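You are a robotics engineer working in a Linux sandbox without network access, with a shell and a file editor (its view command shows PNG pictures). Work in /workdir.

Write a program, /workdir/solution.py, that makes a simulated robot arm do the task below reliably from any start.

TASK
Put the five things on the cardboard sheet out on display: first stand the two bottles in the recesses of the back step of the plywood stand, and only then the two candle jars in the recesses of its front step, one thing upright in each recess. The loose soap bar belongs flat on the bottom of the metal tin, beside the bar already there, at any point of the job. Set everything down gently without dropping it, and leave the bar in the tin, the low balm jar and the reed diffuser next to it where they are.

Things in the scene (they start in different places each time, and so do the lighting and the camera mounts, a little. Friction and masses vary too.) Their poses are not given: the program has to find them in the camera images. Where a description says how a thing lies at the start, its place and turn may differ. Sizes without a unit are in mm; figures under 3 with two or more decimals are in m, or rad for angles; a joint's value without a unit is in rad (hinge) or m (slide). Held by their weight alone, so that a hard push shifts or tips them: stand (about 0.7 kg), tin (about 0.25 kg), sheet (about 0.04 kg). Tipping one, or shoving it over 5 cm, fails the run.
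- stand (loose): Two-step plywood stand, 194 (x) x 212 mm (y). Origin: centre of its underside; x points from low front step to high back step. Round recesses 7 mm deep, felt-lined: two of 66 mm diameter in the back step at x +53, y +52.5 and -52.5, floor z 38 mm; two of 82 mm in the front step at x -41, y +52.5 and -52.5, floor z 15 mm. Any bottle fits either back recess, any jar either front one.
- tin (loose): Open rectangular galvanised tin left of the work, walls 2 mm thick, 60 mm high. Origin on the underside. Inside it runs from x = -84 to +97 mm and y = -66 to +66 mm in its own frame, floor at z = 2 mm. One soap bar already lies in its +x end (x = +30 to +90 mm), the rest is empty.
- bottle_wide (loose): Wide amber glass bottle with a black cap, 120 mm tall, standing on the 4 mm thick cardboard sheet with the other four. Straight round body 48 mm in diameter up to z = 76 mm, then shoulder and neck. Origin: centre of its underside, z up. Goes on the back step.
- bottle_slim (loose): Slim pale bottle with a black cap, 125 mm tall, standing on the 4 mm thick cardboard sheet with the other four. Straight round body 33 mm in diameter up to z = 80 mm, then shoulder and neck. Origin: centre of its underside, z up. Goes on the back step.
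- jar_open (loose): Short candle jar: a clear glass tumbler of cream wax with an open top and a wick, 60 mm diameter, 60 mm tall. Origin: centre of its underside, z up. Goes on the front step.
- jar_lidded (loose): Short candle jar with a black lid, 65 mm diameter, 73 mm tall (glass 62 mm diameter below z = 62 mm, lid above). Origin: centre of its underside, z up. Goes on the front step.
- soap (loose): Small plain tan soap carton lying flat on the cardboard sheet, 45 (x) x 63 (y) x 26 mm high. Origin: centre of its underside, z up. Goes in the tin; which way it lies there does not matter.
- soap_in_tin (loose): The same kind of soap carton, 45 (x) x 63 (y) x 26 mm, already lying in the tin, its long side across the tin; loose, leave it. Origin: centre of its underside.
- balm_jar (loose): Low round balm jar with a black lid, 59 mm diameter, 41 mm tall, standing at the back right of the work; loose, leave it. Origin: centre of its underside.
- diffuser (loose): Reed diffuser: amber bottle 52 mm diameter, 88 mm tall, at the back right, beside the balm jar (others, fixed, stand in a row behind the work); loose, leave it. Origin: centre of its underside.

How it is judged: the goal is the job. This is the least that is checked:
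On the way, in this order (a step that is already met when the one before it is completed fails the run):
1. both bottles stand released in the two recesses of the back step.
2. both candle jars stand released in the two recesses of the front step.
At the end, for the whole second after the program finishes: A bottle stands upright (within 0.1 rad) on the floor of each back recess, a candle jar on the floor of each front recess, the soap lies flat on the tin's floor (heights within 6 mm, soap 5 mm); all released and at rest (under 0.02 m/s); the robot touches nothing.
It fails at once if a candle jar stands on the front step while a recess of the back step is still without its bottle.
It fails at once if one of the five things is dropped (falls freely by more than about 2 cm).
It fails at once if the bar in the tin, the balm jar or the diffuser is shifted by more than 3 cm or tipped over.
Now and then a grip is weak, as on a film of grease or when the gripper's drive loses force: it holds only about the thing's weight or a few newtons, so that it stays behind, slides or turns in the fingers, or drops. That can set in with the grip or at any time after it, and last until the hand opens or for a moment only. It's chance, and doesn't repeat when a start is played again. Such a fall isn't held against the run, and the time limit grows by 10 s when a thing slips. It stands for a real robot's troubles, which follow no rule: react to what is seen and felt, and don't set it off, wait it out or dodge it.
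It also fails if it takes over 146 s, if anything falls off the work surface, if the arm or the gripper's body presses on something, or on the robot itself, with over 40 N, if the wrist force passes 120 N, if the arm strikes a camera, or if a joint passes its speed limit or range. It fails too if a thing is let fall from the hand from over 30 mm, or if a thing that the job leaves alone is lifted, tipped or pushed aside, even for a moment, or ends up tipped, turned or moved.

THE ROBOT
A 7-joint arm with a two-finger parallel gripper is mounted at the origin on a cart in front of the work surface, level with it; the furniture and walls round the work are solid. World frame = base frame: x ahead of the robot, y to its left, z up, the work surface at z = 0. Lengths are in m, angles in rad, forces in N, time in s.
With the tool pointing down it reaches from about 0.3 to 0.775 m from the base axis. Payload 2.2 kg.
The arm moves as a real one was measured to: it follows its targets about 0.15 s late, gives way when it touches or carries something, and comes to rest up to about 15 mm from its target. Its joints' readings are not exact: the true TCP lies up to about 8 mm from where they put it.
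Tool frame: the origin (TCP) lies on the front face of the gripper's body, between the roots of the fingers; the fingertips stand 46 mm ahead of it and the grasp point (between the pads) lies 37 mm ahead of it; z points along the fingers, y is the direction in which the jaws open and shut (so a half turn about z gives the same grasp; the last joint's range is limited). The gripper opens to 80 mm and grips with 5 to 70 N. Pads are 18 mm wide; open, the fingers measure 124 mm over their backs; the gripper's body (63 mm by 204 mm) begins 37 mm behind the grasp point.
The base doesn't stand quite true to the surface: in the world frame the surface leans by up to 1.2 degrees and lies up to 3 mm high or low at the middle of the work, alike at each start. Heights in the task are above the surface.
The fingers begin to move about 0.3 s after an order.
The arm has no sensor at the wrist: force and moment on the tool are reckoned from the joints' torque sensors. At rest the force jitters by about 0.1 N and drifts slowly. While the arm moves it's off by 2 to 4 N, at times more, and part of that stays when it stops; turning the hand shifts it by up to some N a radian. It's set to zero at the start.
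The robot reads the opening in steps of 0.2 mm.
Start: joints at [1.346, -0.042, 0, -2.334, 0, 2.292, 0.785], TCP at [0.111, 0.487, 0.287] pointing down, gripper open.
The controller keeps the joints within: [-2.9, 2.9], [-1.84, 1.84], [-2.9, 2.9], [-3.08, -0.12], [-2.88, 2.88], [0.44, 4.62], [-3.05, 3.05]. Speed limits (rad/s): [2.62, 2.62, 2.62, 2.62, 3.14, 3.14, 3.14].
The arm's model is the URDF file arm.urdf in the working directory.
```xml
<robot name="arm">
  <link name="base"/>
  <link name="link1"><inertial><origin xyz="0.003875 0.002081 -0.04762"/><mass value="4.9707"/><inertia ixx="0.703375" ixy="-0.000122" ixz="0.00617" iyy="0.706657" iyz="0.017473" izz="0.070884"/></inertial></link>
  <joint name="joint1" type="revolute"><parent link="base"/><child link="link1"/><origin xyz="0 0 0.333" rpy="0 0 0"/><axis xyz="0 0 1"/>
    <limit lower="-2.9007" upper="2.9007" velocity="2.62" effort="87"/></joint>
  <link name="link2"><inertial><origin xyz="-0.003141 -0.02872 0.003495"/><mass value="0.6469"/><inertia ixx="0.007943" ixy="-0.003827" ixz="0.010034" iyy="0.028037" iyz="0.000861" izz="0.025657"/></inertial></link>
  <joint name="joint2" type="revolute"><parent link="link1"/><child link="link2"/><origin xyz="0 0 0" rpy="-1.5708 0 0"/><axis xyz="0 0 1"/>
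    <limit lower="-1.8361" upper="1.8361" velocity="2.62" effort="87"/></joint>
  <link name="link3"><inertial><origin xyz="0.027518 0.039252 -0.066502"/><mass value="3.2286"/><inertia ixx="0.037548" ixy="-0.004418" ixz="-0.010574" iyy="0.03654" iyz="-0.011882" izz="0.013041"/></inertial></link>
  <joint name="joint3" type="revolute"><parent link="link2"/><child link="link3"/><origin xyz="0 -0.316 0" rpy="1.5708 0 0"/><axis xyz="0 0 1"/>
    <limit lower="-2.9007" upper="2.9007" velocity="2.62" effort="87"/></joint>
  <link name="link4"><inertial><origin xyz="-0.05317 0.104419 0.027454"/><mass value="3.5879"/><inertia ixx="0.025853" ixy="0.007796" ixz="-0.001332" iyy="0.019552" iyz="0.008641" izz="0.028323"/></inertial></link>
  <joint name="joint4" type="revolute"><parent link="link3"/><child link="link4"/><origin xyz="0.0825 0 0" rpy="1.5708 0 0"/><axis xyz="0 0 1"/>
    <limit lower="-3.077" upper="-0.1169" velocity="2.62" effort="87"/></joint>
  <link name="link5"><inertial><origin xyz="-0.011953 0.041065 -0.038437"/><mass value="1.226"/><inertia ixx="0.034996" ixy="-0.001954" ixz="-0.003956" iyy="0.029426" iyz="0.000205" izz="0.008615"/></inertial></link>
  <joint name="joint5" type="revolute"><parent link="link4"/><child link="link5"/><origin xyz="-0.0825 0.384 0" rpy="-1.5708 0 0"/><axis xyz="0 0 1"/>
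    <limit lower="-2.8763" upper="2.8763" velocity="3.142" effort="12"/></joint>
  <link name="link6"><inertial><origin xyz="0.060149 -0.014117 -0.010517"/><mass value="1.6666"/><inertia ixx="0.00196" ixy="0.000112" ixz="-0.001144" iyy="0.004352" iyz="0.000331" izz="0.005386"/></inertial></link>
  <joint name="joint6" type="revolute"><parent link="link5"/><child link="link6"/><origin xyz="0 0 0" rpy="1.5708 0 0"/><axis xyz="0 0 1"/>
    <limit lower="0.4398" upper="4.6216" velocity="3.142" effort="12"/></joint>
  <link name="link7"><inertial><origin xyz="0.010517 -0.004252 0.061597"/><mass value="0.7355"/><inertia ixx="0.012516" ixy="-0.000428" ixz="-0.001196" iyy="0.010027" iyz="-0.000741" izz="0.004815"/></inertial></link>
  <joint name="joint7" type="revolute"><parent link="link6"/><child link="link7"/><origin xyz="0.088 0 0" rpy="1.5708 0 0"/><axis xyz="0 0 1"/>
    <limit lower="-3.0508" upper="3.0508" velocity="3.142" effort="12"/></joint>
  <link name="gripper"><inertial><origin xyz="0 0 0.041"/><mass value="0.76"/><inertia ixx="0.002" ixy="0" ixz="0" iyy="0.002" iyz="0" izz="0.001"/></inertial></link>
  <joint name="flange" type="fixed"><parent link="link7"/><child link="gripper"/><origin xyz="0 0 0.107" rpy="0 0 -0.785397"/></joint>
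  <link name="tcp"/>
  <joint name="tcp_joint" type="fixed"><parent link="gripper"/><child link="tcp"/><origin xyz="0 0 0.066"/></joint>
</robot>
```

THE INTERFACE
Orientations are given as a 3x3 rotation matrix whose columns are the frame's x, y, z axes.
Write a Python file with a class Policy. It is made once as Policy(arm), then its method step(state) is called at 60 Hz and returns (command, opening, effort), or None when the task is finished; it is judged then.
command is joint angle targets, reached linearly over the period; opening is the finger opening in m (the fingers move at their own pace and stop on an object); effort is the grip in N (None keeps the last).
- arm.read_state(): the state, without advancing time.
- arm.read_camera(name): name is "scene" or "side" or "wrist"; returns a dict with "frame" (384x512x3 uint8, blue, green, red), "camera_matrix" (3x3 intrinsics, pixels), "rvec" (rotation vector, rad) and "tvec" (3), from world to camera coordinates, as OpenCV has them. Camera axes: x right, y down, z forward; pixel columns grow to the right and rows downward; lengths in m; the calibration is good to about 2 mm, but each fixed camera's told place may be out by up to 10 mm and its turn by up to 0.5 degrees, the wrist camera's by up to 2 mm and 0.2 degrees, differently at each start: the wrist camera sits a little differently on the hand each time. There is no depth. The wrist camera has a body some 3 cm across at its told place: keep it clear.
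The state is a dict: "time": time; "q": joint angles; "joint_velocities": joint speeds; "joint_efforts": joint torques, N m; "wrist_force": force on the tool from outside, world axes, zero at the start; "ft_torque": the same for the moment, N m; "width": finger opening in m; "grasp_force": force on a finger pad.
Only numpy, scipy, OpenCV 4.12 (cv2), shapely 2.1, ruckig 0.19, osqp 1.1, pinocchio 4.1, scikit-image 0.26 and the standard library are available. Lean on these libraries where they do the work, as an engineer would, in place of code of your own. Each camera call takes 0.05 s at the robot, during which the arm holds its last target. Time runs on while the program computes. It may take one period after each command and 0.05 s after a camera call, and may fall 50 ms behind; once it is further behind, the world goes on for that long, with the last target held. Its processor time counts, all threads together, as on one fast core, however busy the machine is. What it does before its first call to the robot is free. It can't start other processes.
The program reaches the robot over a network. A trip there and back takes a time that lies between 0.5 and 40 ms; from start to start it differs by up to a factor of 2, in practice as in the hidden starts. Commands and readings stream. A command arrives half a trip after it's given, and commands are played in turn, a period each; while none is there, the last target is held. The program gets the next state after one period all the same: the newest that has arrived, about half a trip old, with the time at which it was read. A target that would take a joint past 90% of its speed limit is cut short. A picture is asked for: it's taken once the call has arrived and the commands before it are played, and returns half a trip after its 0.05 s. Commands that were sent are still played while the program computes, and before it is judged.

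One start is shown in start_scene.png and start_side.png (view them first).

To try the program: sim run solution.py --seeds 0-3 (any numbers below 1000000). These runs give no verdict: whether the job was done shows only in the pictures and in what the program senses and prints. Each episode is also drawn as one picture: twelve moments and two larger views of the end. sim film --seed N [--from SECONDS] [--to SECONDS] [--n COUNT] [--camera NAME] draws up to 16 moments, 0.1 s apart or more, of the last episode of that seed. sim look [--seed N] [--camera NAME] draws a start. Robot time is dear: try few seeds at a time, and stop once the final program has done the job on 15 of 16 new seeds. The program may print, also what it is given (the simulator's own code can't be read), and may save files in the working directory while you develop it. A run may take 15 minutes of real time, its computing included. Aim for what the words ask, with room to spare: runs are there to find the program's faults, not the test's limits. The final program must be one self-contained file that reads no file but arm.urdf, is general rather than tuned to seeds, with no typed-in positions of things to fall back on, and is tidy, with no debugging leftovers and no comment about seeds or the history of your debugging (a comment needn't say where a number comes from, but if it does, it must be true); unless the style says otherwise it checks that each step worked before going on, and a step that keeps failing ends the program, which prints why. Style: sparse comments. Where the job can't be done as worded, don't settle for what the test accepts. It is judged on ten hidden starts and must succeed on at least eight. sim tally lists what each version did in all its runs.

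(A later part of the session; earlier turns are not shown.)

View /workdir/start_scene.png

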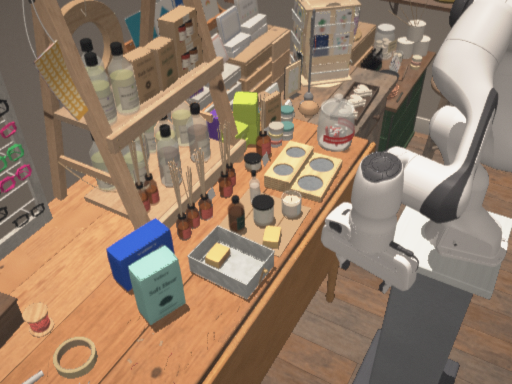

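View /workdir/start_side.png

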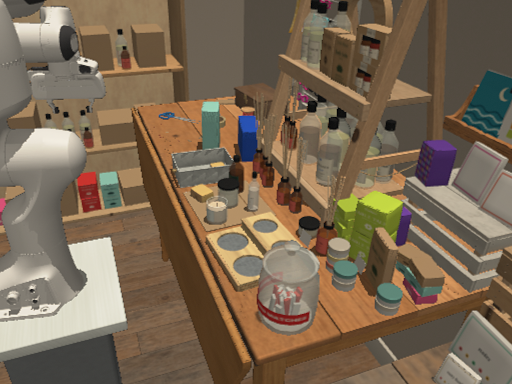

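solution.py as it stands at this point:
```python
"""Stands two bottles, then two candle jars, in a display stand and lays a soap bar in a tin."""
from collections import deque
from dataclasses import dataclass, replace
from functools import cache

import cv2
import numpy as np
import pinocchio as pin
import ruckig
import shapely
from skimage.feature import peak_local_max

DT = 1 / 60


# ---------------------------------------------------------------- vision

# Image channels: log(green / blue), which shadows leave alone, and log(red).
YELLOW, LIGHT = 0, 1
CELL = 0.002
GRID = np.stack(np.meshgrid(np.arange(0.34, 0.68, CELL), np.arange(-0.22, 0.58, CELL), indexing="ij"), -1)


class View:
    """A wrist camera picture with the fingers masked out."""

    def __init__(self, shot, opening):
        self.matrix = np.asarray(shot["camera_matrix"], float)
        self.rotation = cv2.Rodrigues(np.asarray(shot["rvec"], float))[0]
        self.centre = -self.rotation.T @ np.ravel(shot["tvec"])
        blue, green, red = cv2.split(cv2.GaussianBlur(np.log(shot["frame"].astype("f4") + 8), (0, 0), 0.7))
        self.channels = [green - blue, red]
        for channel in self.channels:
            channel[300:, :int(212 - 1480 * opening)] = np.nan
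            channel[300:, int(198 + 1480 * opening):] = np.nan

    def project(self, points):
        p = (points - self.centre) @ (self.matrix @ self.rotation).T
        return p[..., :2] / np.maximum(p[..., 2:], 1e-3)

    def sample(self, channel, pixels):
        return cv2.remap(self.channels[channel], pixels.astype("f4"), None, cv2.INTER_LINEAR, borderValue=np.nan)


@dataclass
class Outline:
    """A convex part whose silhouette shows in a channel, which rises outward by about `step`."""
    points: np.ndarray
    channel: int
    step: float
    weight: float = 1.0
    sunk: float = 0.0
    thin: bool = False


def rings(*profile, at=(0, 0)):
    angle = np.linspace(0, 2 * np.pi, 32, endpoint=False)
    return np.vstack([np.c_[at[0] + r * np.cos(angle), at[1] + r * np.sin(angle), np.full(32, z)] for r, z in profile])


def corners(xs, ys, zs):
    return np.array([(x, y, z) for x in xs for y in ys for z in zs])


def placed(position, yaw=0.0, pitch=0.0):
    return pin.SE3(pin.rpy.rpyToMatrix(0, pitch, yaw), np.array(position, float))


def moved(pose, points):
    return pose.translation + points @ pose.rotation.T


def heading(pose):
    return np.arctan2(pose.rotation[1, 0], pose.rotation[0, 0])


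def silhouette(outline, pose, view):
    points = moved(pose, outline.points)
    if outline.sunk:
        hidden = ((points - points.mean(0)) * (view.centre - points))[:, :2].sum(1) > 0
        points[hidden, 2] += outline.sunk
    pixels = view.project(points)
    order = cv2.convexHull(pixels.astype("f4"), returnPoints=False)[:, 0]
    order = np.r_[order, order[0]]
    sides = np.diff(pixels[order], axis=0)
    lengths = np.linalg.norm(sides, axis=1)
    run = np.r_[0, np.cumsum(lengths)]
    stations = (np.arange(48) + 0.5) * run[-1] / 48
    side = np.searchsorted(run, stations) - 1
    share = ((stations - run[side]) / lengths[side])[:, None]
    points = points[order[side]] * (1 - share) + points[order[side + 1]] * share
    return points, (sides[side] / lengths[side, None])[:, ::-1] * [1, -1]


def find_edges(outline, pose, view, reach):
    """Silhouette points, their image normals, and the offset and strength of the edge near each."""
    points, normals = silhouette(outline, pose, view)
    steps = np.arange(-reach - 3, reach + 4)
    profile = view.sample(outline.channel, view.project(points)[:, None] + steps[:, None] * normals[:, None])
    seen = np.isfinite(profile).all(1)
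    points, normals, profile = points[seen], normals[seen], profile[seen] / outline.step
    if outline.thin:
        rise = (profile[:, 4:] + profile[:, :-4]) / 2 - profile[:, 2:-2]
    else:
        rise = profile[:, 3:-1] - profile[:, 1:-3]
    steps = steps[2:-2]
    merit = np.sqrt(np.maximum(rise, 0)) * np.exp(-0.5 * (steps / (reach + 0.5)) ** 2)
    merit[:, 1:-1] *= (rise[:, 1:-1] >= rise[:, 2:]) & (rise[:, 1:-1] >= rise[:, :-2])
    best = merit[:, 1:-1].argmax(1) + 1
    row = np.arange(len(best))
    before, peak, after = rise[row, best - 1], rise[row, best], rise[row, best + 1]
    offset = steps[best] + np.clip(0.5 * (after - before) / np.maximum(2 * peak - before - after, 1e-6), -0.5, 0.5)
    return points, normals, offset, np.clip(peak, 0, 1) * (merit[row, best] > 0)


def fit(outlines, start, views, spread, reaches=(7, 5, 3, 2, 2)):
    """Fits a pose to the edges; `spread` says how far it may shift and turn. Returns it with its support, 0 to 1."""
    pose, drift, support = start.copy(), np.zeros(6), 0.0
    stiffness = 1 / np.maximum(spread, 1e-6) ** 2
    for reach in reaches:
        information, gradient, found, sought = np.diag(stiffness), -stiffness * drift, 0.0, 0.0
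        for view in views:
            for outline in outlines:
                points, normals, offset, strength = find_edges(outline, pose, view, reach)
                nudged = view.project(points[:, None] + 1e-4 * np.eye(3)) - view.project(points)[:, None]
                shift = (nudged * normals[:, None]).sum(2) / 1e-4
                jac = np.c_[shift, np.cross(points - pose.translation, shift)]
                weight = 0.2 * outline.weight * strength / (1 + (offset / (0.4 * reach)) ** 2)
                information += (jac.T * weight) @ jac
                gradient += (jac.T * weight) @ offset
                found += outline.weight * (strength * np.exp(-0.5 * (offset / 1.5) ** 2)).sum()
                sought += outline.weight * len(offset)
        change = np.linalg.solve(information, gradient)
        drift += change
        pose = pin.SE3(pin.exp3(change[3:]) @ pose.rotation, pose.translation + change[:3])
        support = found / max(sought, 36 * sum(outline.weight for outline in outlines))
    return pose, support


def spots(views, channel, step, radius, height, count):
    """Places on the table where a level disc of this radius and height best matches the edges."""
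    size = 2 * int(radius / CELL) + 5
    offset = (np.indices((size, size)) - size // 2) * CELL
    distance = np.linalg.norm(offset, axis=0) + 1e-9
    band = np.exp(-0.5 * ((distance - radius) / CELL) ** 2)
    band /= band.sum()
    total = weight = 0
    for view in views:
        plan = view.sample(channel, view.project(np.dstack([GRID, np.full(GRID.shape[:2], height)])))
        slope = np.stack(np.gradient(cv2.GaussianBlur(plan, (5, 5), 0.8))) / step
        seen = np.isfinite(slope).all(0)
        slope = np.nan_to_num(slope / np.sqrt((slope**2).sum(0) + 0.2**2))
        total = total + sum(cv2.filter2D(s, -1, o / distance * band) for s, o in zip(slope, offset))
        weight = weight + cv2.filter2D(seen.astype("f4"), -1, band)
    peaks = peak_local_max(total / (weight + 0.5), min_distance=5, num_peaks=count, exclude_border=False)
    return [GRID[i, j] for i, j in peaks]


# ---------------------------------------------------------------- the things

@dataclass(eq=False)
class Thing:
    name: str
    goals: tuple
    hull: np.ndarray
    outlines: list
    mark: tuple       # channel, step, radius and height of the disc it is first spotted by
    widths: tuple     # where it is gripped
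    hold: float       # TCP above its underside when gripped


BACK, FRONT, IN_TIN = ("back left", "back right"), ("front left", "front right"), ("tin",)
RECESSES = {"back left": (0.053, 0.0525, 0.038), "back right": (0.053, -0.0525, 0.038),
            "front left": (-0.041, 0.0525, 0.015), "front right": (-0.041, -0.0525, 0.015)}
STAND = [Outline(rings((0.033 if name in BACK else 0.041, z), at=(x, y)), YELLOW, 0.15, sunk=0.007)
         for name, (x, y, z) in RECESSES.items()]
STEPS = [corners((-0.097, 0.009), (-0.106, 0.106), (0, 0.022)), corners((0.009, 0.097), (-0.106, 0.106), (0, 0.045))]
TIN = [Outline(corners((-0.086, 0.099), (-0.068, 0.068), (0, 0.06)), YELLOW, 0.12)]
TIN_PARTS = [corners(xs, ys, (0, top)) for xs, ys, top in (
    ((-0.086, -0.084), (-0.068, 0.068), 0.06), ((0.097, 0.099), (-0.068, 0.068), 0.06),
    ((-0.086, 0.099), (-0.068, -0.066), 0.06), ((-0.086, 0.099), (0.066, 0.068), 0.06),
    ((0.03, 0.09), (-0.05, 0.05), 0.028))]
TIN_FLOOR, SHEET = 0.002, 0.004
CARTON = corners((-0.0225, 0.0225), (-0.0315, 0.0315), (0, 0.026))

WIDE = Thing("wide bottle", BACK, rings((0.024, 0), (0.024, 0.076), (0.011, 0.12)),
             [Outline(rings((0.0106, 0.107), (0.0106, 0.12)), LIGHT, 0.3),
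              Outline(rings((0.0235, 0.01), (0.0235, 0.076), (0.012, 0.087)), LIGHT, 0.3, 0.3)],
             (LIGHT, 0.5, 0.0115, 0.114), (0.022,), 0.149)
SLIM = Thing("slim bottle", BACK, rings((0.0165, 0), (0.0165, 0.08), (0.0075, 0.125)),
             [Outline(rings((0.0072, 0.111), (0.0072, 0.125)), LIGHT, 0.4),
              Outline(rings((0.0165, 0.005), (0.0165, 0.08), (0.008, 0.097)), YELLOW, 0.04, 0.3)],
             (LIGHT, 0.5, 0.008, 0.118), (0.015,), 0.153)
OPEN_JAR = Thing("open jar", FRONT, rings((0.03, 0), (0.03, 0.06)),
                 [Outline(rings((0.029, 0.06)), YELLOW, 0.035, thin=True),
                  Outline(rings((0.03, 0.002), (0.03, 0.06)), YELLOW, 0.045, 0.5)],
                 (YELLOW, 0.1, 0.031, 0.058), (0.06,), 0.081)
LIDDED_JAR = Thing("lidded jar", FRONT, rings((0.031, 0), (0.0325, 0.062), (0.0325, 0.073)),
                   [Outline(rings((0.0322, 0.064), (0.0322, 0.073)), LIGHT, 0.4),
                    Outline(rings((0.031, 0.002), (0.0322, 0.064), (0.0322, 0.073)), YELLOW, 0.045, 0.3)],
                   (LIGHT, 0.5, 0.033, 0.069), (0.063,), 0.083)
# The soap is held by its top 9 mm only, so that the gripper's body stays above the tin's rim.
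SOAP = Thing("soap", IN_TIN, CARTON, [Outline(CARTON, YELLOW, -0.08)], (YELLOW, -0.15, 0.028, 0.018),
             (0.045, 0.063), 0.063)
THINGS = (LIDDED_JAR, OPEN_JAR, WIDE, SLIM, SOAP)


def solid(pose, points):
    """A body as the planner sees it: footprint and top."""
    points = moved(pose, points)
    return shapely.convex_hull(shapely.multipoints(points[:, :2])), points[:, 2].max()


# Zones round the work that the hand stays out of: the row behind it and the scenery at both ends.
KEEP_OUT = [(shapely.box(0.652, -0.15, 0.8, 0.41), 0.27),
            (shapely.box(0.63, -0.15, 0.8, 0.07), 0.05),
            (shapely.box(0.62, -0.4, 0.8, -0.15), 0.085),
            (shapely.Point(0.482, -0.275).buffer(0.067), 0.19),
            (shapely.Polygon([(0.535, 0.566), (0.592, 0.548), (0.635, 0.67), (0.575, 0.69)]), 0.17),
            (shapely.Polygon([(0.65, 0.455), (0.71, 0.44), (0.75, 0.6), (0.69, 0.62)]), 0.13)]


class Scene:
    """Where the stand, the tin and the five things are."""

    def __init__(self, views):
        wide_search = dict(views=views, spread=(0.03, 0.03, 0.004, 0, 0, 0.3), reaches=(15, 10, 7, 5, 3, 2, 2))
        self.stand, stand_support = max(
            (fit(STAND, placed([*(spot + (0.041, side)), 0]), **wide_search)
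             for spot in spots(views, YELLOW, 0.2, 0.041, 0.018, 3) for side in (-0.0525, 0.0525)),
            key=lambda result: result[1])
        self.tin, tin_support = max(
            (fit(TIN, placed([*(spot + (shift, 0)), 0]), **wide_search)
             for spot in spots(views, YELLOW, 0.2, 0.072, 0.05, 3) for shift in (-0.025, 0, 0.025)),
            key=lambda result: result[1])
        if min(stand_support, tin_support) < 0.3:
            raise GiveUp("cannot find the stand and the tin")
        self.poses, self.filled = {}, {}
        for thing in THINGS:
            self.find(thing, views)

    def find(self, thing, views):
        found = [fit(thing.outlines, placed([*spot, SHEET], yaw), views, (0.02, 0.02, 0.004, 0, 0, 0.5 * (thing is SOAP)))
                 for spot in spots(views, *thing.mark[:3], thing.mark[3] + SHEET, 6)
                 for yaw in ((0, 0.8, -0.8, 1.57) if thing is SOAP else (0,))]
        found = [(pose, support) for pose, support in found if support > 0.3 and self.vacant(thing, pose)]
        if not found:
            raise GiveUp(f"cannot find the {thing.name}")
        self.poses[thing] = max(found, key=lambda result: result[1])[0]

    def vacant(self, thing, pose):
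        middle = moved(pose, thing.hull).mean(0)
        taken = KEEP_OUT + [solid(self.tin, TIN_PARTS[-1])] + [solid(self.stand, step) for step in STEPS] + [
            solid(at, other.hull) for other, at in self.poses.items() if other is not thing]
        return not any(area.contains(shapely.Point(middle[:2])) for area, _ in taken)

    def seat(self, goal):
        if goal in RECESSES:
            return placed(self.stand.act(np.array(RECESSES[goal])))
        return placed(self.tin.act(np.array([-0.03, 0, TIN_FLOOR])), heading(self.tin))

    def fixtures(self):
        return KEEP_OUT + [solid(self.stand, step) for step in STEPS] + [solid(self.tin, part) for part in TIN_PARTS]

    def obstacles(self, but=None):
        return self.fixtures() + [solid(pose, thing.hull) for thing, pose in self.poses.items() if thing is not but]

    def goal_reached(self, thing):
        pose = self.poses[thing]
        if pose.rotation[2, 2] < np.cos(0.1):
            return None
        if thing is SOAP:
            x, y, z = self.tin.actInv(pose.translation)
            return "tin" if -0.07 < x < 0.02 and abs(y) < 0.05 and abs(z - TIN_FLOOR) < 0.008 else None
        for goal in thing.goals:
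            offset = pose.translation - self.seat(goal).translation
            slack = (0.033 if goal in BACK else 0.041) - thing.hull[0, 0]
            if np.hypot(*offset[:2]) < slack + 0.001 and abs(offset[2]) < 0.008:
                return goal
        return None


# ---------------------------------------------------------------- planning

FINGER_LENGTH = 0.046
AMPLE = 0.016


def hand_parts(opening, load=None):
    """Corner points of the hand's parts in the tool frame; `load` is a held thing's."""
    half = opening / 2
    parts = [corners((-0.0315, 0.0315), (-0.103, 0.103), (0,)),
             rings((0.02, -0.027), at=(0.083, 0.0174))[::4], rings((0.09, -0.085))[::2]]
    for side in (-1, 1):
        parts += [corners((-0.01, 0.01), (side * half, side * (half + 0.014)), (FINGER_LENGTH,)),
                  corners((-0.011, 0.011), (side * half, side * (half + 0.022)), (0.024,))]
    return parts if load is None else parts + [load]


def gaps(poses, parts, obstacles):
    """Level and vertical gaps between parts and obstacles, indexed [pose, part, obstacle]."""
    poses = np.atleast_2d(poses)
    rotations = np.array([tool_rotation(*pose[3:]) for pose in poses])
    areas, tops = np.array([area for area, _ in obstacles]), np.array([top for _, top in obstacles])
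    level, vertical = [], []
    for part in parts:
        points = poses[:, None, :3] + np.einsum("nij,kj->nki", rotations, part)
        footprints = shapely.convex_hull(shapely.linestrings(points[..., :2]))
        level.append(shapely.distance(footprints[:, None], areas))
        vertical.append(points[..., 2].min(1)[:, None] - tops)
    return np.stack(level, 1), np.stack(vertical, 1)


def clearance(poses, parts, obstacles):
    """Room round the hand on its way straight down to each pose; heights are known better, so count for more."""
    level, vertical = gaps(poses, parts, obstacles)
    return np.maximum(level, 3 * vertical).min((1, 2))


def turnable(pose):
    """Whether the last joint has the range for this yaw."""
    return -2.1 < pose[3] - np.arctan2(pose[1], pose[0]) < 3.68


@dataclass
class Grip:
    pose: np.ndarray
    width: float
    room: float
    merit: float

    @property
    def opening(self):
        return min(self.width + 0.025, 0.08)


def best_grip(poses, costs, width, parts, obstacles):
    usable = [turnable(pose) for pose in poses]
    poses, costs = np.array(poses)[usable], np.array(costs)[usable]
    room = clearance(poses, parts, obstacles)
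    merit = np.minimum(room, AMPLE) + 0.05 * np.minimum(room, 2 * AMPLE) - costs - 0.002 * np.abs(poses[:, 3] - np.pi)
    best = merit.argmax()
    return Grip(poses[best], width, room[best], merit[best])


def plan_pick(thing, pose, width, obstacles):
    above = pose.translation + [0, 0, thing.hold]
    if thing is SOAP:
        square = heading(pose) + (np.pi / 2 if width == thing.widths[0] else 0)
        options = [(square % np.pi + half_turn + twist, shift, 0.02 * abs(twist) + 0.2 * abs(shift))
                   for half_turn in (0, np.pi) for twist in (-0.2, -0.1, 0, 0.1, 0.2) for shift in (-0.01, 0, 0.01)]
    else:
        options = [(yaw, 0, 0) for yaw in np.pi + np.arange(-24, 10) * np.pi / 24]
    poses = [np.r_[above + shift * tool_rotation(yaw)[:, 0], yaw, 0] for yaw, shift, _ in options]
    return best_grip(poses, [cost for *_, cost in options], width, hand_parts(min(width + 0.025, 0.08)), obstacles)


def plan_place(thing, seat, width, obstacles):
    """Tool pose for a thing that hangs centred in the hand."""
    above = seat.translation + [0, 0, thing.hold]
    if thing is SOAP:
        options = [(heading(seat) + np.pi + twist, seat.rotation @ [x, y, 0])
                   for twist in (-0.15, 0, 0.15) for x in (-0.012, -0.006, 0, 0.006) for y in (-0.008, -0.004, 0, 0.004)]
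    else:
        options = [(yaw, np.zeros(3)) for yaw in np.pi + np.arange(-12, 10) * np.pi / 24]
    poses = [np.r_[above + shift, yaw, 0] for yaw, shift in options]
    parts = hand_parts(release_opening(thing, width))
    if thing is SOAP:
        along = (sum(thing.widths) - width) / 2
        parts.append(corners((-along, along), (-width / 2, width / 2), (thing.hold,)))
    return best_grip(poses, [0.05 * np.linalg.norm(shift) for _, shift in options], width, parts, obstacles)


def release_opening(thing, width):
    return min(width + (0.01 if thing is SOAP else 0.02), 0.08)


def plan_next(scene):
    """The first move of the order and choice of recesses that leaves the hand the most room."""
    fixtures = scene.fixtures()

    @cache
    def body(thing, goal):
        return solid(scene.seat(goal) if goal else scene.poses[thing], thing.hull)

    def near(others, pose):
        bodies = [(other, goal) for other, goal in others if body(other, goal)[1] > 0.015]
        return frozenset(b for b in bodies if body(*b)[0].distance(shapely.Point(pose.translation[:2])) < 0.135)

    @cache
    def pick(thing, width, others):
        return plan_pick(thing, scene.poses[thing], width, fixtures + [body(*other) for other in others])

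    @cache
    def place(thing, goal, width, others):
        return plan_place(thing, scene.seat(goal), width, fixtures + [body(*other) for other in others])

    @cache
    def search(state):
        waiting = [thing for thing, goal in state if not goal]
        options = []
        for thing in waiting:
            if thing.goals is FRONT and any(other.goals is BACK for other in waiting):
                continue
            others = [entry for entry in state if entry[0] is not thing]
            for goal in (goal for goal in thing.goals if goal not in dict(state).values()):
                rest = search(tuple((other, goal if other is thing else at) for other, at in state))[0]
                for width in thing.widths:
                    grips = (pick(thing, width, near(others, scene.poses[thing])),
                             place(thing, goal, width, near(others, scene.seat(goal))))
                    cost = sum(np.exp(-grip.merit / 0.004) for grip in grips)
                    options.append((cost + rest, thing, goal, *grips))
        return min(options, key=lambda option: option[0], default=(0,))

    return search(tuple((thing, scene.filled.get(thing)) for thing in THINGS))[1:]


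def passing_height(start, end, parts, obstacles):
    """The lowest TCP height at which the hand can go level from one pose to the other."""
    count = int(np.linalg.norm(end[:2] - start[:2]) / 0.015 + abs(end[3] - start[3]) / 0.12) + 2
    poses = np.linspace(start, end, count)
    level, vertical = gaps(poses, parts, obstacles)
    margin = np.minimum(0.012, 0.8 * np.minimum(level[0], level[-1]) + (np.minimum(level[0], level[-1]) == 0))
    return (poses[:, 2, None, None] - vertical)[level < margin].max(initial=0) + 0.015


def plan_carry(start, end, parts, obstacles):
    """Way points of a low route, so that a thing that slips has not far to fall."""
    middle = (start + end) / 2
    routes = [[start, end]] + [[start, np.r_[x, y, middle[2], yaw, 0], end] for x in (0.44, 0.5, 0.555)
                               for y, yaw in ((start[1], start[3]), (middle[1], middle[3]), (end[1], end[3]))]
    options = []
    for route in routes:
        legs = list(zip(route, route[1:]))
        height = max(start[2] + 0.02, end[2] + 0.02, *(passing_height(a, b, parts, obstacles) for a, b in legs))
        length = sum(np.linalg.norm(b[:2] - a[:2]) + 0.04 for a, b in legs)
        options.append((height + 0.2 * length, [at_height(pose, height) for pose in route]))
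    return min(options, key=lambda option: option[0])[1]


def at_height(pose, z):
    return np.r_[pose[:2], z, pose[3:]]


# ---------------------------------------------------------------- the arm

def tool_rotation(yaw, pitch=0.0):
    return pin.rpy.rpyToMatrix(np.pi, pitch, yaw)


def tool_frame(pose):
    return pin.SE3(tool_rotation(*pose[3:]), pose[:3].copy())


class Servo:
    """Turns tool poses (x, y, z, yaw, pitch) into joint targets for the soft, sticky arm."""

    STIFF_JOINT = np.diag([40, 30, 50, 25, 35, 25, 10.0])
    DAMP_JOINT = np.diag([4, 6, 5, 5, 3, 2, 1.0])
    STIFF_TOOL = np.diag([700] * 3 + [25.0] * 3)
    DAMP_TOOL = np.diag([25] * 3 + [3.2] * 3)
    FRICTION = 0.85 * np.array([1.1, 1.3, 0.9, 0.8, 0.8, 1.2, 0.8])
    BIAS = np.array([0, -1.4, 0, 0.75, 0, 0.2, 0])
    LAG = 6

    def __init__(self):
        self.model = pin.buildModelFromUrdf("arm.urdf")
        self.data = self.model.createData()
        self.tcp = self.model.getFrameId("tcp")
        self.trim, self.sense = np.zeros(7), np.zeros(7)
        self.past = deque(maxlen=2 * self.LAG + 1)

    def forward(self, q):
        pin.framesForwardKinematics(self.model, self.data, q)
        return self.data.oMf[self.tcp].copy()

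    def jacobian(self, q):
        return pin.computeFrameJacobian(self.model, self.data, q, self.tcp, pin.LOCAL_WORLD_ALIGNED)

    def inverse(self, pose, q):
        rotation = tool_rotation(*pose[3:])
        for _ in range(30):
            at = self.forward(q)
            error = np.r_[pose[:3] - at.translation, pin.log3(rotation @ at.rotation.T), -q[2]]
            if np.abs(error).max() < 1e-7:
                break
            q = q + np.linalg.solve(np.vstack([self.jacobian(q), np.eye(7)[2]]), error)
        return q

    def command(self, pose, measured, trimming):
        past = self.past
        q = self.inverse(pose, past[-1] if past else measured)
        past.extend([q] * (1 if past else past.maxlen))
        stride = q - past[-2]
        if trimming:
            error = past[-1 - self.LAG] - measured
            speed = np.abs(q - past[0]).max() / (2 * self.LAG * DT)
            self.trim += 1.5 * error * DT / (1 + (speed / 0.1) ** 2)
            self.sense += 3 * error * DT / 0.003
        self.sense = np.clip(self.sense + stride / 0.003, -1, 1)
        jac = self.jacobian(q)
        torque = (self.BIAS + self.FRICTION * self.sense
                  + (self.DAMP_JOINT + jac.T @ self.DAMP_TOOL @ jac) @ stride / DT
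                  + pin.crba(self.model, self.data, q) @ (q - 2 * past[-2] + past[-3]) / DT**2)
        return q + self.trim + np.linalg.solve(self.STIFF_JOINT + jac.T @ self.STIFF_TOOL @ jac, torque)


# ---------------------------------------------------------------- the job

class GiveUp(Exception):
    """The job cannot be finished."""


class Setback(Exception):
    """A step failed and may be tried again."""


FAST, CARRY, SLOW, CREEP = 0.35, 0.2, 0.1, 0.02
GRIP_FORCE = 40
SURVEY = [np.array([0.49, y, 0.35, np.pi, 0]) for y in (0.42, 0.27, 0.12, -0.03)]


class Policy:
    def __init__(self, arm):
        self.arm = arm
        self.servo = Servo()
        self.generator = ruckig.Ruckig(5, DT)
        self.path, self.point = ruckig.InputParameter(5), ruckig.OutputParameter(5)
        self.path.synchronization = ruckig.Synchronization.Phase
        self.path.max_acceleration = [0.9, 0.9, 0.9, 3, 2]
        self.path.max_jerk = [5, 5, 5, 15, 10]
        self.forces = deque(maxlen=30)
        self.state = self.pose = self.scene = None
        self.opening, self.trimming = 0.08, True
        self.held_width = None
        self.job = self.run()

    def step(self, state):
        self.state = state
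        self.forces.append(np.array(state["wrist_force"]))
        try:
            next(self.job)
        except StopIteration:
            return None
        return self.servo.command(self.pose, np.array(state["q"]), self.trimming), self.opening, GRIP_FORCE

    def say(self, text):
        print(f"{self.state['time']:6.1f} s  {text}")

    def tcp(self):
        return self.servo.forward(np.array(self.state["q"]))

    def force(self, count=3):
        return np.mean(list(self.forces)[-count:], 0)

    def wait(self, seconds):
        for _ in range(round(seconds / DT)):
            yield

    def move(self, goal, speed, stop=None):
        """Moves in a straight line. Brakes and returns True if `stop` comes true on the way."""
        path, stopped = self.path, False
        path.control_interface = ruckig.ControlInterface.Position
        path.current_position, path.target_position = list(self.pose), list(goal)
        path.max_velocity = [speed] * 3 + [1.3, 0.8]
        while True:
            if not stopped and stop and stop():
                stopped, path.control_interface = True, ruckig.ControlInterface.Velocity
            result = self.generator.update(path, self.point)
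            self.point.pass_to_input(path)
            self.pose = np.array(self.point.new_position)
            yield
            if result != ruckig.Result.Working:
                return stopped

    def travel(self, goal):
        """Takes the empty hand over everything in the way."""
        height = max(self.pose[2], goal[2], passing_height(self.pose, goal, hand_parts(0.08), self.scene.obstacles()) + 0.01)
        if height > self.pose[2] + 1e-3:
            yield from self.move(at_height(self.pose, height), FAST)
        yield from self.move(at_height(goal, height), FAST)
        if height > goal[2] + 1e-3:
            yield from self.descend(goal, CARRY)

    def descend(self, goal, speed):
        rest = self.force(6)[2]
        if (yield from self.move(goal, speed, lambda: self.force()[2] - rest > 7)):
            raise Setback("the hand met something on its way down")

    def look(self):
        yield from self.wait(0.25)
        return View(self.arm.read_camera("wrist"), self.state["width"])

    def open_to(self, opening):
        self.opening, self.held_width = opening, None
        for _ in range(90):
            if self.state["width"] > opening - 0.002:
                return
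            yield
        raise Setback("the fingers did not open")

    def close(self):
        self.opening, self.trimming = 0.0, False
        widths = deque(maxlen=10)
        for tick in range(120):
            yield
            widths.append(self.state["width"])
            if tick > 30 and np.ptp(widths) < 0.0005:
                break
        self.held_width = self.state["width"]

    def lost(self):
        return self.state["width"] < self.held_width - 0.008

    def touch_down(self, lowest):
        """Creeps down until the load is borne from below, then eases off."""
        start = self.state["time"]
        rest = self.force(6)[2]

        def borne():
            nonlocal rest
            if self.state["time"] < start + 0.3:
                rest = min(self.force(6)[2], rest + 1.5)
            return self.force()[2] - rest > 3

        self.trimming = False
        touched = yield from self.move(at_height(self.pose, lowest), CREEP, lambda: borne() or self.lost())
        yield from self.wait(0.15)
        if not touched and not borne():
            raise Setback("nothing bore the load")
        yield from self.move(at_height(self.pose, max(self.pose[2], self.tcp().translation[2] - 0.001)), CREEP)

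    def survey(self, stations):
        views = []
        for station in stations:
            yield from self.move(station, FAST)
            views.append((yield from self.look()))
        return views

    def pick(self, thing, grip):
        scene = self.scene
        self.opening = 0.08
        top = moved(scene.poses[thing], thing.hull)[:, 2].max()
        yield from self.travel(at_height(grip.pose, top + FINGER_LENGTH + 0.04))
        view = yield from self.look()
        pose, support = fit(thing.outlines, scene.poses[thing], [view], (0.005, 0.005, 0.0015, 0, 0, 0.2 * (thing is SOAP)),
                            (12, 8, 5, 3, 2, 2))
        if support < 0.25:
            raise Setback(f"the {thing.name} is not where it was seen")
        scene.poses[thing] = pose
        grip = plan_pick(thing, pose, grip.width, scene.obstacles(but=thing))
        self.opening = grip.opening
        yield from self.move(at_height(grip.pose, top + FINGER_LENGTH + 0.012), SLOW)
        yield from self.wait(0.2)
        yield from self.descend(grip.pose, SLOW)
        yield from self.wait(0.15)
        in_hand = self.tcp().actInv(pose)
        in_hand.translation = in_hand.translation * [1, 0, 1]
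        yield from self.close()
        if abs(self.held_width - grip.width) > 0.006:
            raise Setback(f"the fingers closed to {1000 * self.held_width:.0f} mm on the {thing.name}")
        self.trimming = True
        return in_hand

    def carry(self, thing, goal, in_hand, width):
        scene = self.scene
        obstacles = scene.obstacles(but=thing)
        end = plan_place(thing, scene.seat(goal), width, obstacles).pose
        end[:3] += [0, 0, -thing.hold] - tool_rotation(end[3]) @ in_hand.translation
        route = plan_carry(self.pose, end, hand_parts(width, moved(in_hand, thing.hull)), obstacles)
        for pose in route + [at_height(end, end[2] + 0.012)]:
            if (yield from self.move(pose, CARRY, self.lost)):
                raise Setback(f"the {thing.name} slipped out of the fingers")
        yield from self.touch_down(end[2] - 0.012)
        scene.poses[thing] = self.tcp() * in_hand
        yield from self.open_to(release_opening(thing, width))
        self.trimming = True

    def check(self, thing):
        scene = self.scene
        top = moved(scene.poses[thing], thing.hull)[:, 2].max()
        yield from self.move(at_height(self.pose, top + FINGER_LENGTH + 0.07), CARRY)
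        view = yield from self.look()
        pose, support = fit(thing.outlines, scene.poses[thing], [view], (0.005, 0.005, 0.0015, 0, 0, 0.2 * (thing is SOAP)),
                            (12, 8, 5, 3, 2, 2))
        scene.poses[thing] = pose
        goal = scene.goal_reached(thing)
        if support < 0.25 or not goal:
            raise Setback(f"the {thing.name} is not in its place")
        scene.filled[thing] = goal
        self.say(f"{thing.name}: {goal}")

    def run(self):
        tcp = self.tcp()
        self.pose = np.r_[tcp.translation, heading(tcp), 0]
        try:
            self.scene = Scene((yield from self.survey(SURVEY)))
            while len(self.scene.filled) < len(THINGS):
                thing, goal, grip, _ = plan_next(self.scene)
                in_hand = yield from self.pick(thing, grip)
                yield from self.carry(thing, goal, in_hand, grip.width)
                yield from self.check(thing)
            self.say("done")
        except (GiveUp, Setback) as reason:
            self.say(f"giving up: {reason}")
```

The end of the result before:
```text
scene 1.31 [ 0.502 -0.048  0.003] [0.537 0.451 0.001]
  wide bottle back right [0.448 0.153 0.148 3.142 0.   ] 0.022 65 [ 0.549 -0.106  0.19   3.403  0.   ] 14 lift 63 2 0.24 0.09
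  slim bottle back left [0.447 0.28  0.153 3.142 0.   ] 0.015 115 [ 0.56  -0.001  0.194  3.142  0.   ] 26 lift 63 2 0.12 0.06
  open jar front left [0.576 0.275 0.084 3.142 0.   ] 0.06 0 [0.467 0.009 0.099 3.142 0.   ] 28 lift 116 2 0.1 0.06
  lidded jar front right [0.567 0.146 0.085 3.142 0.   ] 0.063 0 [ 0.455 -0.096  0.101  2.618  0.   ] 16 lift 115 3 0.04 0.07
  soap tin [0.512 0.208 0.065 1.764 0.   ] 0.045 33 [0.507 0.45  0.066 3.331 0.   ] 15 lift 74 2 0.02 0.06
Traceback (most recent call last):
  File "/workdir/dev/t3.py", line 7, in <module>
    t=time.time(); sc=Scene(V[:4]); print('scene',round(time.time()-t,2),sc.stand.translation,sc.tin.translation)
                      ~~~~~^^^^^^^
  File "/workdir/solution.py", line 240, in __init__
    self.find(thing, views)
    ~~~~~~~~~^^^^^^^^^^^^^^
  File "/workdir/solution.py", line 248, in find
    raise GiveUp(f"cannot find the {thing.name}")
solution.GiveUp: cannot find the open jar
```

```bash
cd /workdir; sed -i 's/rings((0.09, -0.085))\[::2\]/rings((0.056, -0.066))[::2]/' solution.py
cat > dev/t4.py <<'E'
import sys; sys.path.insert(0,'.')
from solution import *
import pickle,glob,time
np.set_printoptions(linewidth=200,suppress=True,precision=3)
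for f in sorted(glob.glob('data/c2*')):
    sh,log=pickle.load(open(f,'rb')); V=[View(o,.08) for o in sh][:4]
    print()
    for th in THINGS:
        print(th.name,[(tuple((s*1000).round().astype(int).tolist()),round(float(fit(th.outlines,placed([*s,SHEET]),V,(.02,.02,.004,0,0,.5*(th is SOAP)))[1]),2)) for s in spots(V,*th.mark[:3],th.mark[3]+SHEET,7)])
    for r in (.028,.029):
      for st in (-.1,.1):
        print('open',r,st,[(tuple((s*1000).round().astype(int).tolist())) for s in spots(V,YELLOW,st,r+(.003 if st>0 else -.002),.064,5)])
E
python3 dev/t4.py
```

```text

lidded jar [((566, 146), 0.83), ((540, -100), 0.32), ((548, -2), 0.21), ((642, -20), 0.27), ((660, 470), 0.3), ((636, -216), 0.24), ((642, -4), 0.25)]
open jar [((542, -100), 0.52), ((552, 2), 0.51), ((568, 146), 0.49), ((576, 276), 0.75), ((666, 472), 0.4), ((432, 274), 0.24), ((460, 16), 0.28)]
wide bottle [((446, 152), 0.7), ((448, 280), 0.2), ((654, 108), 0.3), ((646, 382), 0.37), ((640, 274), 0.36), ((618, 554), 0.38), ((424, -182), 0.24)]
slim bottle [((446, 280), 0.64), ((642, 108), 0.33), ((636, 386), 0.4), ((640, -86), 0.24), ((444, 150), 0.33), ((658, 450), 0.34), ((616, 516), 0.44)]
soap [((596, 438), 0.71), ((510, 216), 0.58), ((514, 200), 0.45), ((640, 560), 0.25), ((456, 156), 0.14), ((636, 120), 0.16), ((634, 302), 0.12)]
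open 0.028 -0.1 [(574, 436), (614, 544), (450, 154), (502, 194), (500, 210)]
open 0.028 0.1 [(540, -100), (552, 2), (568, 146), (574, 276), (432, 274)]
open 0.029 -0.1 [(574, 442), (614, 546), (500, 198), (450, 154), (498, 212)]
open 0.029 0.1 [(542, -100), (570, 146), (552, 2), (574, 276), (458, 24)]

lidded jar [((568, -108), 0.93), ((536, 176), 0.25), ((444, 18), 0.21), ((638, 26), 0.25), ((640, 10), 0.25), ((538, 274), 0.21), ((642, 452), 0.19)]
open jar [((540, 278), 0.38), ((540, 168), 0.4), ((570, -112), 0.59), ((650, 10), 0.48), ((650, 472), 0.26), ((556, 388), 0.27), ((558, 476), 0.26)]
wide bottle [((440, 14), 0.83), ((570, 16), 0.3), ((652, 106), 0.3), ((646, 380), 0.35), ((640, 272), 0.33), ((618, 554), 0.34), ((542, 392), 0.23)]
slim bottle [((568, 18), 0.8), ((440, 10), 0.32), ((642, 106), 0.46), ((634, 384), 0.15), ((634, -86), 0.33), ((438, -66), 0.29), ((422, 52), 0.23)]
soap [((550, 456), 0.79), ((548, 440), 0.8), ((510, -62), 0.53), ((514, -46), 0.53), ((454, 340), 0.06), ((478, 338), 0.11), ((600, -58), 0.24)]
open 0.028 -0.1 [(532, 438), (672, -102), (500, -42), (652, -42), (442, 12)]
open 0.028 0.1 [(570, -110), (540, 280), (538, 168), (650, 12), (444, -114)]
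open 0.029 -0.1 [(532, 436), (672, -102), (500, -44), (654, -42), (610, 532)]
open 0.029 0.1 [(572, -112), (538, 282), (538, 166), (650, 10), (444, -114)]

lidded jar [((564, 12), 0.87), ((632, -216), 0.32), ((426, 20), 0.2), ((640, -2), 0.26), ((640, 12), 0.26), ((646, 472), 0.28), ((660, 544), 0.25)]
open jar [((542, 278), 0.38), ((548, 168), 0.4), ((444, -120), 0.95), ((572, 6), 0.4), ((656, -4), 0.34), ((654, 476), 0.33), ((450, 280), 0.21)]
wide bottle [((434, 18), 0.81), ((508, -46), 0.34), ((644, 382), 0.36), ((652, 108), 0.3), ((640, 274), 0.34), ((618, 556), 0.33), ((558, 394), 0.24)]
slim bottle [((508, -44), 0.81), ((434, 16), 0.2), ((440, 506), 0.38), ((498, 356), 0.18), ((640, -84), 0.19), ((634, 386), 0.35), ((642, 108), 0.41)]
soap [((578, 460), 0.77), ((658, 420), 0.28), ((570, -124), 0.27), ((564, -104), 0.61), ((638, 558), 0.3), ((628, -96), 0.35), ((630, -118), 0.35)]
open 0.028 -0.1 [(558, 442), (606, 532), (548, -94), (552, -110), (436, 16)]
open 0.028 0.1 [(540, 278), (546, 168), (442, -118), (572, 6), (654, -4)]
open 0.029 -0.1 [(558, 440), (606, 532), (548, -94), (436, 16), (616, 560)]
open 0.029 0.1 [(442, -118), (540, 278), (546, 168), (572, 6), (656, -4)]

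lidded jar [((452, 180), 0.71), ((544, -104), 0.37), ((634, 30), 0.25), ((658, 466), 0.32), ((540, -4), 0.31), ((498, 242), 0.21), ((504, 254), 0.28)]
open jar [((548, -104), 0.52), ((542, -2), 0.48), ((454, 182), 0.47), ((644, 28), 0.43), ((568, 310), 0.79), ((450, -2), 0.29), ((432, 304), 0.24)]
wide bottle [((502, 248), 0.61), ((448, 316), 0.24), ((438, 362), 0.31), ((652, 106), 0.3), ((646, 382), 0.35), ((640, 274), 0.33), ((618, 554), 0.33)]
slim bottle [((448, 314), 0.61), ((436, 364), 0.32), ((448, 502), 0.4), ((636, 384), 0.4), ((642, 106), 0.42), ((640, -88), 0.15), ((500, 242), 0.37)]
soap [((590, 458), 0.68), ((586, 438), 0.37), ((572, 188), 0.58), ((574, 172), 0.57), ((626, -122), 0.22), ((618, -10), 0.16), ((632, 344), 0.13)]
open 0.028 -0.1 [(568, 442), (610, 534), (566, 310), (554, 170), (552, 186)]
open 0.028 0.1 [(546, -104), (454, 182), (542, -2), (566, 310), (642, 28)]
open 0.029 -0.1 [(568, 448), (610, 534), (554, 170), (600, -90), (354, 250)]
open 0.029 0.1 [(454, 182), (546, -104), (542, -2), (566, 310), (448, 8)]

lidded jar [((564, 28), 0.87), ((562, -110), 0.22), ((648, -14), 0.29), ((532, 282), 0.24), ((648, 2), 0.25), ((636, -214), 0.45), ((560, -72), 0.24)]
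open jar [((538, 272), 0.4), ((546, 164), 0.43), ((572, 22), 0.42), ((424, 22), 0.25), ((498, -52), 0.87), ((654, 474), 0.33), ((446, 274), 0.22)]
wide bottle [((572, -106), 0.84), ((646, 382), 0.35), ((652, 108), 0.3), ((640, 274), 0.35), ((438, 26), 0.27), ((522, -80), 0.23), ((618, 554), 0.31)]
slim bottle [((436, 28), 0.76), ((564, -102), 0.34), ((636, 384), 0.37), ((578, -110), 0.28), ((642, 108), 0.43), ((646, -88), 0.27), ((670, -86), 0.39)]
soap [((586, 438), 0.74), ((588, 454), 0.68), ((450, -102), 0.45), ((632, -98), 0.18), ((642, 572), 0.28), ((660, 570), 0.21), ((640, 556), 0.26)]
open 0.028 -0.1 [(566, 436), (614, 542), (446, -76), (444, -96), (606, -88)]
open 0.028 0.1 [(536, 272), (544, 164), (572, 24), (498, -52), (424, 20)]
open 0.029 -0.1 [(566, 436), (614, 542), (442, -102), (446, -76), (604, -88)]
open 0.029 0.1 [(498, -50), (536, 274), (570, 24), (544, 164), (424, 20)]
```

```bash
cd /workdir; python3 - <<'E'
s=open('solution.py').read()
def rep(a,b):
    global s
    assert s.count(a)==1,(a,s.count(a)); s=s.replace(a,b)
rep("def spots(views, channel, step, radius, height, count):","def spots(views, outline, radius, height, count):")
rep('''a level disc of this radius and height best matches the edges."""''','''a level disc of this radius and height has edges most like the outline's."""''')
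rep('''        plan = view.sample(channel, view.project(np.dstack([GRID, np.full(GRID.shape[:2], height)])))
        slope = np.stack(np.gradient(cv2.GaussianBlur(plan, (5, 5), 0.8))) / step
        seen = np.isfinite(slope).all(0)
        slope = np.nan_to_num(slope / np.sqrt((slope**2).sum(0) + 0.2**2))
        total = total + sum(cv2.filter2D(s, -1, o / distance * band) for s, o in zip(slope, offset))
''','''        plan = view.sample(outline.channel, view.project(np.dstack([GRID, np.full(GRID.shape[:2], height)])))
        plan = cv2.GaussianBlur(plan, (5, 5), 0.8) / outline.step
        slope = cv2.Laplacian(plan, -1)[None] if outline.thin else np.stack(np.gradient(plan))
        kernels = [band] if outline.thin else offset / distance * band
        seen = np.isfinite(slope).all(0)
        slope = np.nan_to_num(slope / np.sqrt((slope**2).sum(0) + 0.3**2))
        total = total + sum(cv2.filter2D(part, -1, kernel) for part, kernel in zip(slope, kernels))
''')
rep("    band = np.exp(-0.5 * ((distance - radius) / CELL) ** 2)","    band = np.exp(-((distance - radius) / CELL) ** 2)")
rep("# channel, step, radius and height","# radius and height")
rep("(LIGHT, 0.5, 0.0115, 0.114)","(0.0115, 0.114)");rep("(LIGHT, 0.5, 0.008, 0.118)","(0.008, 0.118)");rep("(YELLOW, 0.1, 0.031, 0.058)","(0.029, 0.06)");rep("(LIGHT, 0.5, 0.033, 0.069)","(0.033, 0.069)");rep("(YELLOW, -0.15, 0.028, 0.018)","(0.028, 0.018)")
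rep("spots(views, YELLOW, 0.2, 0.041","spots(views, STAND[0], 0.041");rep("spots(views, YELLOW, 0.2, 0.072","spots(views, TIN[0], 0.072")
rep("spots(views, *thing.mark[:3], thing.mark[3] + SHEET, 6)","spots(views, thing.outlines[0], thing.mark[0], thing.mark[1] + SHEET, 8)")
open('solution.py','w').write(s)
E
sed -i 's/\*th.mark\[:3\],th.mark\[3\]+SHEET/th.outlines[0],th.mark[0],th.mark[1]+SHEET/; /for r in (.028/,$d' dev/t4.py; python3 dev/t4.py | grep -E "open|soap"; python3 dev/t3.py
```

```text
open jar [((678, -96), 0.47), ((574, 276), 0.75), ((568, 146), 0.49), ((678, 550), 0.39), ((542, -102), 0.54), ((668, 514), 0.37), ((666, 496), 0.36)]
soap [((598, 438), 0.71), ((596, 452), 0.7), ((510, 216), 0.58), ((514, 200), 0.45), ((456, 156), 0.14), ((640, 558), 0.26), ((352, 228), 0.37)]
open jar [((446, -116), 0.84), ((678, 548), 0.4), ((668, 522), 0.35), ((570, -112), 0.59), ((678, 472), 0.34), ((634, -220), 0.21), ((444, 10), 0.23)]
soap [((550, 456), 0.79), ((550, 440), 0.8), ((510, -62), 0.53), ((514, -46), 0.53), ((448, 14), 0.12), ((452, 340), 0.06), ((602, -58), 0.24)]
open jar [((678, -96), 0.46), ((444, -120), 0.95), ((478, -220), 0.23), ((668, 528), 0.4), ((678, 550), 0.36), ((666, -178), 0.41), ((672, 502), 0.42)]
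soap [((578, 462), 0.33), ((576, 450), 0.8), ((658, 420), 0.28), ((570, -124), 0.27), ((566, -110), 0.68), ((628, -96), 0.35), ((630, -118), 0.35)]
open jar [((566, 310), 0.79), ((678, -100), 0.46), ((454, 182), 0.47), ((546, -106), 0.54), ((668, 514), 0.38), ((678, 548), 0.37), ((456, -220), 0.3)]
soap [((590, 458), 0.68), ((588, 444), 0.71), ((572, 188), 0.58), ((574, 172), 0.57), ((626, -122), 0.22), ((632, 344), 0.13), ((618, -10), 0.16)]
open jar [((498, -52), 0.87), ((678, 548), 0.37), ((668, 522), 0.35), ((480, -220), 0.21), ((456, -220), 0.28), ((634, -220), 0.21), ((656, 476), 0.31)]
soap [((588, 440), 0.74), ((588, 454), 0.68), ((450, -102), 0.45), ((632, -98), 0.18), ((660, 570), 0.21), ((642, 572), 0.28), ((350, 218), 0.37)]
scene 1.44 [ 0.502 -0.048  0.003] [0.537 0.451 0.001]
  wide bottle back right [0.448 0.153 0.148 3.142 0.   ] 0.022 65 [ 0.549 -0.106  0.19   3.403  0.   ] 21 lift 63 2 0.33 0.07
  slim bottle back left [0.447 0.28  0.153 3.142 0.   ] 0.015 130 [ 0.56  -0.001  0.194  3.142  0.   ] 36 lift 63 2 0.13 0.07
  open jar front left [0.576 0.275 0.084 3.142 0.   ] 0.06 20 [0.467 0.009 0.099 3.142 0.   ] 22 lift 39 3 0.11 0.07
  lidded jar front right [0.567 0.146 0.085 3.142 0.   ] 0.063 28 [ 0.455 -0.096  0.101  2.618  0.   ] 16 lift 95 3 0.04 0.08
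  soap tin [0.512 0.208 0.065 1.764 0.   ] 0.045 33 [0.507 0.45  0.066 3.331 0.   ] 15 lift 74 2 0.02 0.08
scene 1.58 [ 0.496  0.221 -0.002] [0.486 0.438 0.   ]
  wide bottle back left [0.44  0.012 0.15  3.142 0.   ] 0.022 80 [0.551 0.272 0.185 3.142 0.   ] 45 lift 57 2 0.34 0.07
  slim bottle back right [0.569 0.018 0.156 3.142 0.   ] 0.015 27 [0.548 0.167 0.189 3.142 0.   ] 41 lift 54 2 0.19 0.06
  open jar front right [ 0.445 -0.117  0.086  2.487  0.   ] 0.06 27 [0.454 0.17  0.094 3.142 0.   ] 22 lift 30 3 0.19 0.11
  lidded jar front left [ 0.567 -0.109  0.089  3.142  0.   ] 0.063 16 [0.457 0.275 0.096 3.534 0.   ] 17 lift 87 3 0.08 0.11
  soap tin [ 0.513 -0.054  0.066  1.44   0.   ] 0.045 33 [0.456 0.439 0.065 3.115 0.   ] 15 lift 110 3 0.03 0.15
scene 1.58 [ 0.5    0.218 -0.   ] [0.511 0.452 0.003]
  wide bottle back left [0.434 0.017 0.151 3.142 0.   ] 0.022 47 [0.551 0.273 0.187 3.142 0.   ] 45 lift 58 2 0.33 0.1
  slim bottle back right [ 0.507 -0.044  0.158  3.142  0.   ] 0.015 61 [0.556 0.168 0.191 3.142 0.   ] 40 lift 54 3 0.18 0.09
  open jar front right [ 0.443 -0.119  0.087  2.487  0.   ] 0.06 28 [0.462 0.163 0.096 3.142 0.   ] 22 lift 31 2 0.14 0.12
  lidded jar front left [0.565 0.012 0.088 3.142 0.   ] 0.063 31 [0.457 0.268 0.098 2.749 0.   ] 17 lift 90 3 0.06 0.11
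  soap tin [ 0.567 -0.114  0.067  3.222  0.   ] 0.063 13 [0.482 0.457 0.068 2.98  0.   ] 7 lift 98 3 0.03 0.14
scene 1.84 [ 0.498 -0.06   0.004] [0.529 0.45  0.002]
  wide bottle back right [0.504 0.248 0.15  3.142 0.   ] 0.022 33 [ 0.554 -0.11   0.191  3.403  0.   ] 22 lift 62 3 0.36 0.13
  slim bottle back left [0.449 0.315 0.153 3.142 0.   ] 0.015 100 [ 0.549 -0.006  0.195  3.142  0.   ] 41 lift 63 3 0.22 0.12
  open jar front left [0.567 0.31  0.085 3.534 0.   ] 0.06 8 [ 0.455 -0.01   0.1    3.142  0.   ] 22 lift 97 2 0.17 0.12
  lidded jar front right [0.453 0.181 0.084 3.142 0.   ] 0.063 83 [ 0.46  -0.114  0.102  2.487  0.   ] 17 lift 98 2 0.07 0.14
  soap tin [0.573 0.179 0.065 3.235 0.   ] 0.063 23 [0.499 0.453 0.067 3.038 0.   ] 7 lift 75 2 0.03 0.09
scene 1.36 [ 0.498  0.212 -0.001] [0.526 0.448 0.001]
  wide bottle back left [ 0.571 -0.106  0.156  3.272  0.   ] 0.022 26 [0.547 0.268 0.186 3.142 0.   ] 49 lift 86 2 0.2 0.08
  slim bottle back right [0.435 0.027 0.155 3.142 0.   ] 0.015 93 [0.554 0.163 0.19  3.142 0.   ] 41 lift 57 2 0.1 0.05
  open jar front right [ 0.499 -0.051  0.087  3.142  0.   ] 0.06 25 [0.46  0.157 0.095 3.142 0.   ] 22 lift 30 2 0.08 0.06
  lidded jar front left [0.565 0.027 0.088 3.142 0.   ] 0.063 17 [0.453 0.262 0.097 2.749 0.   ] 18 lift 89 3 0.03 0.07
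  soap tin [ 0.45  -0.106  0.065  1.425  0.   ] 0.045 49 [0.496 0.447 0.066 3.175 0.   ] 15 lift 113 3 0.02 0.12
```

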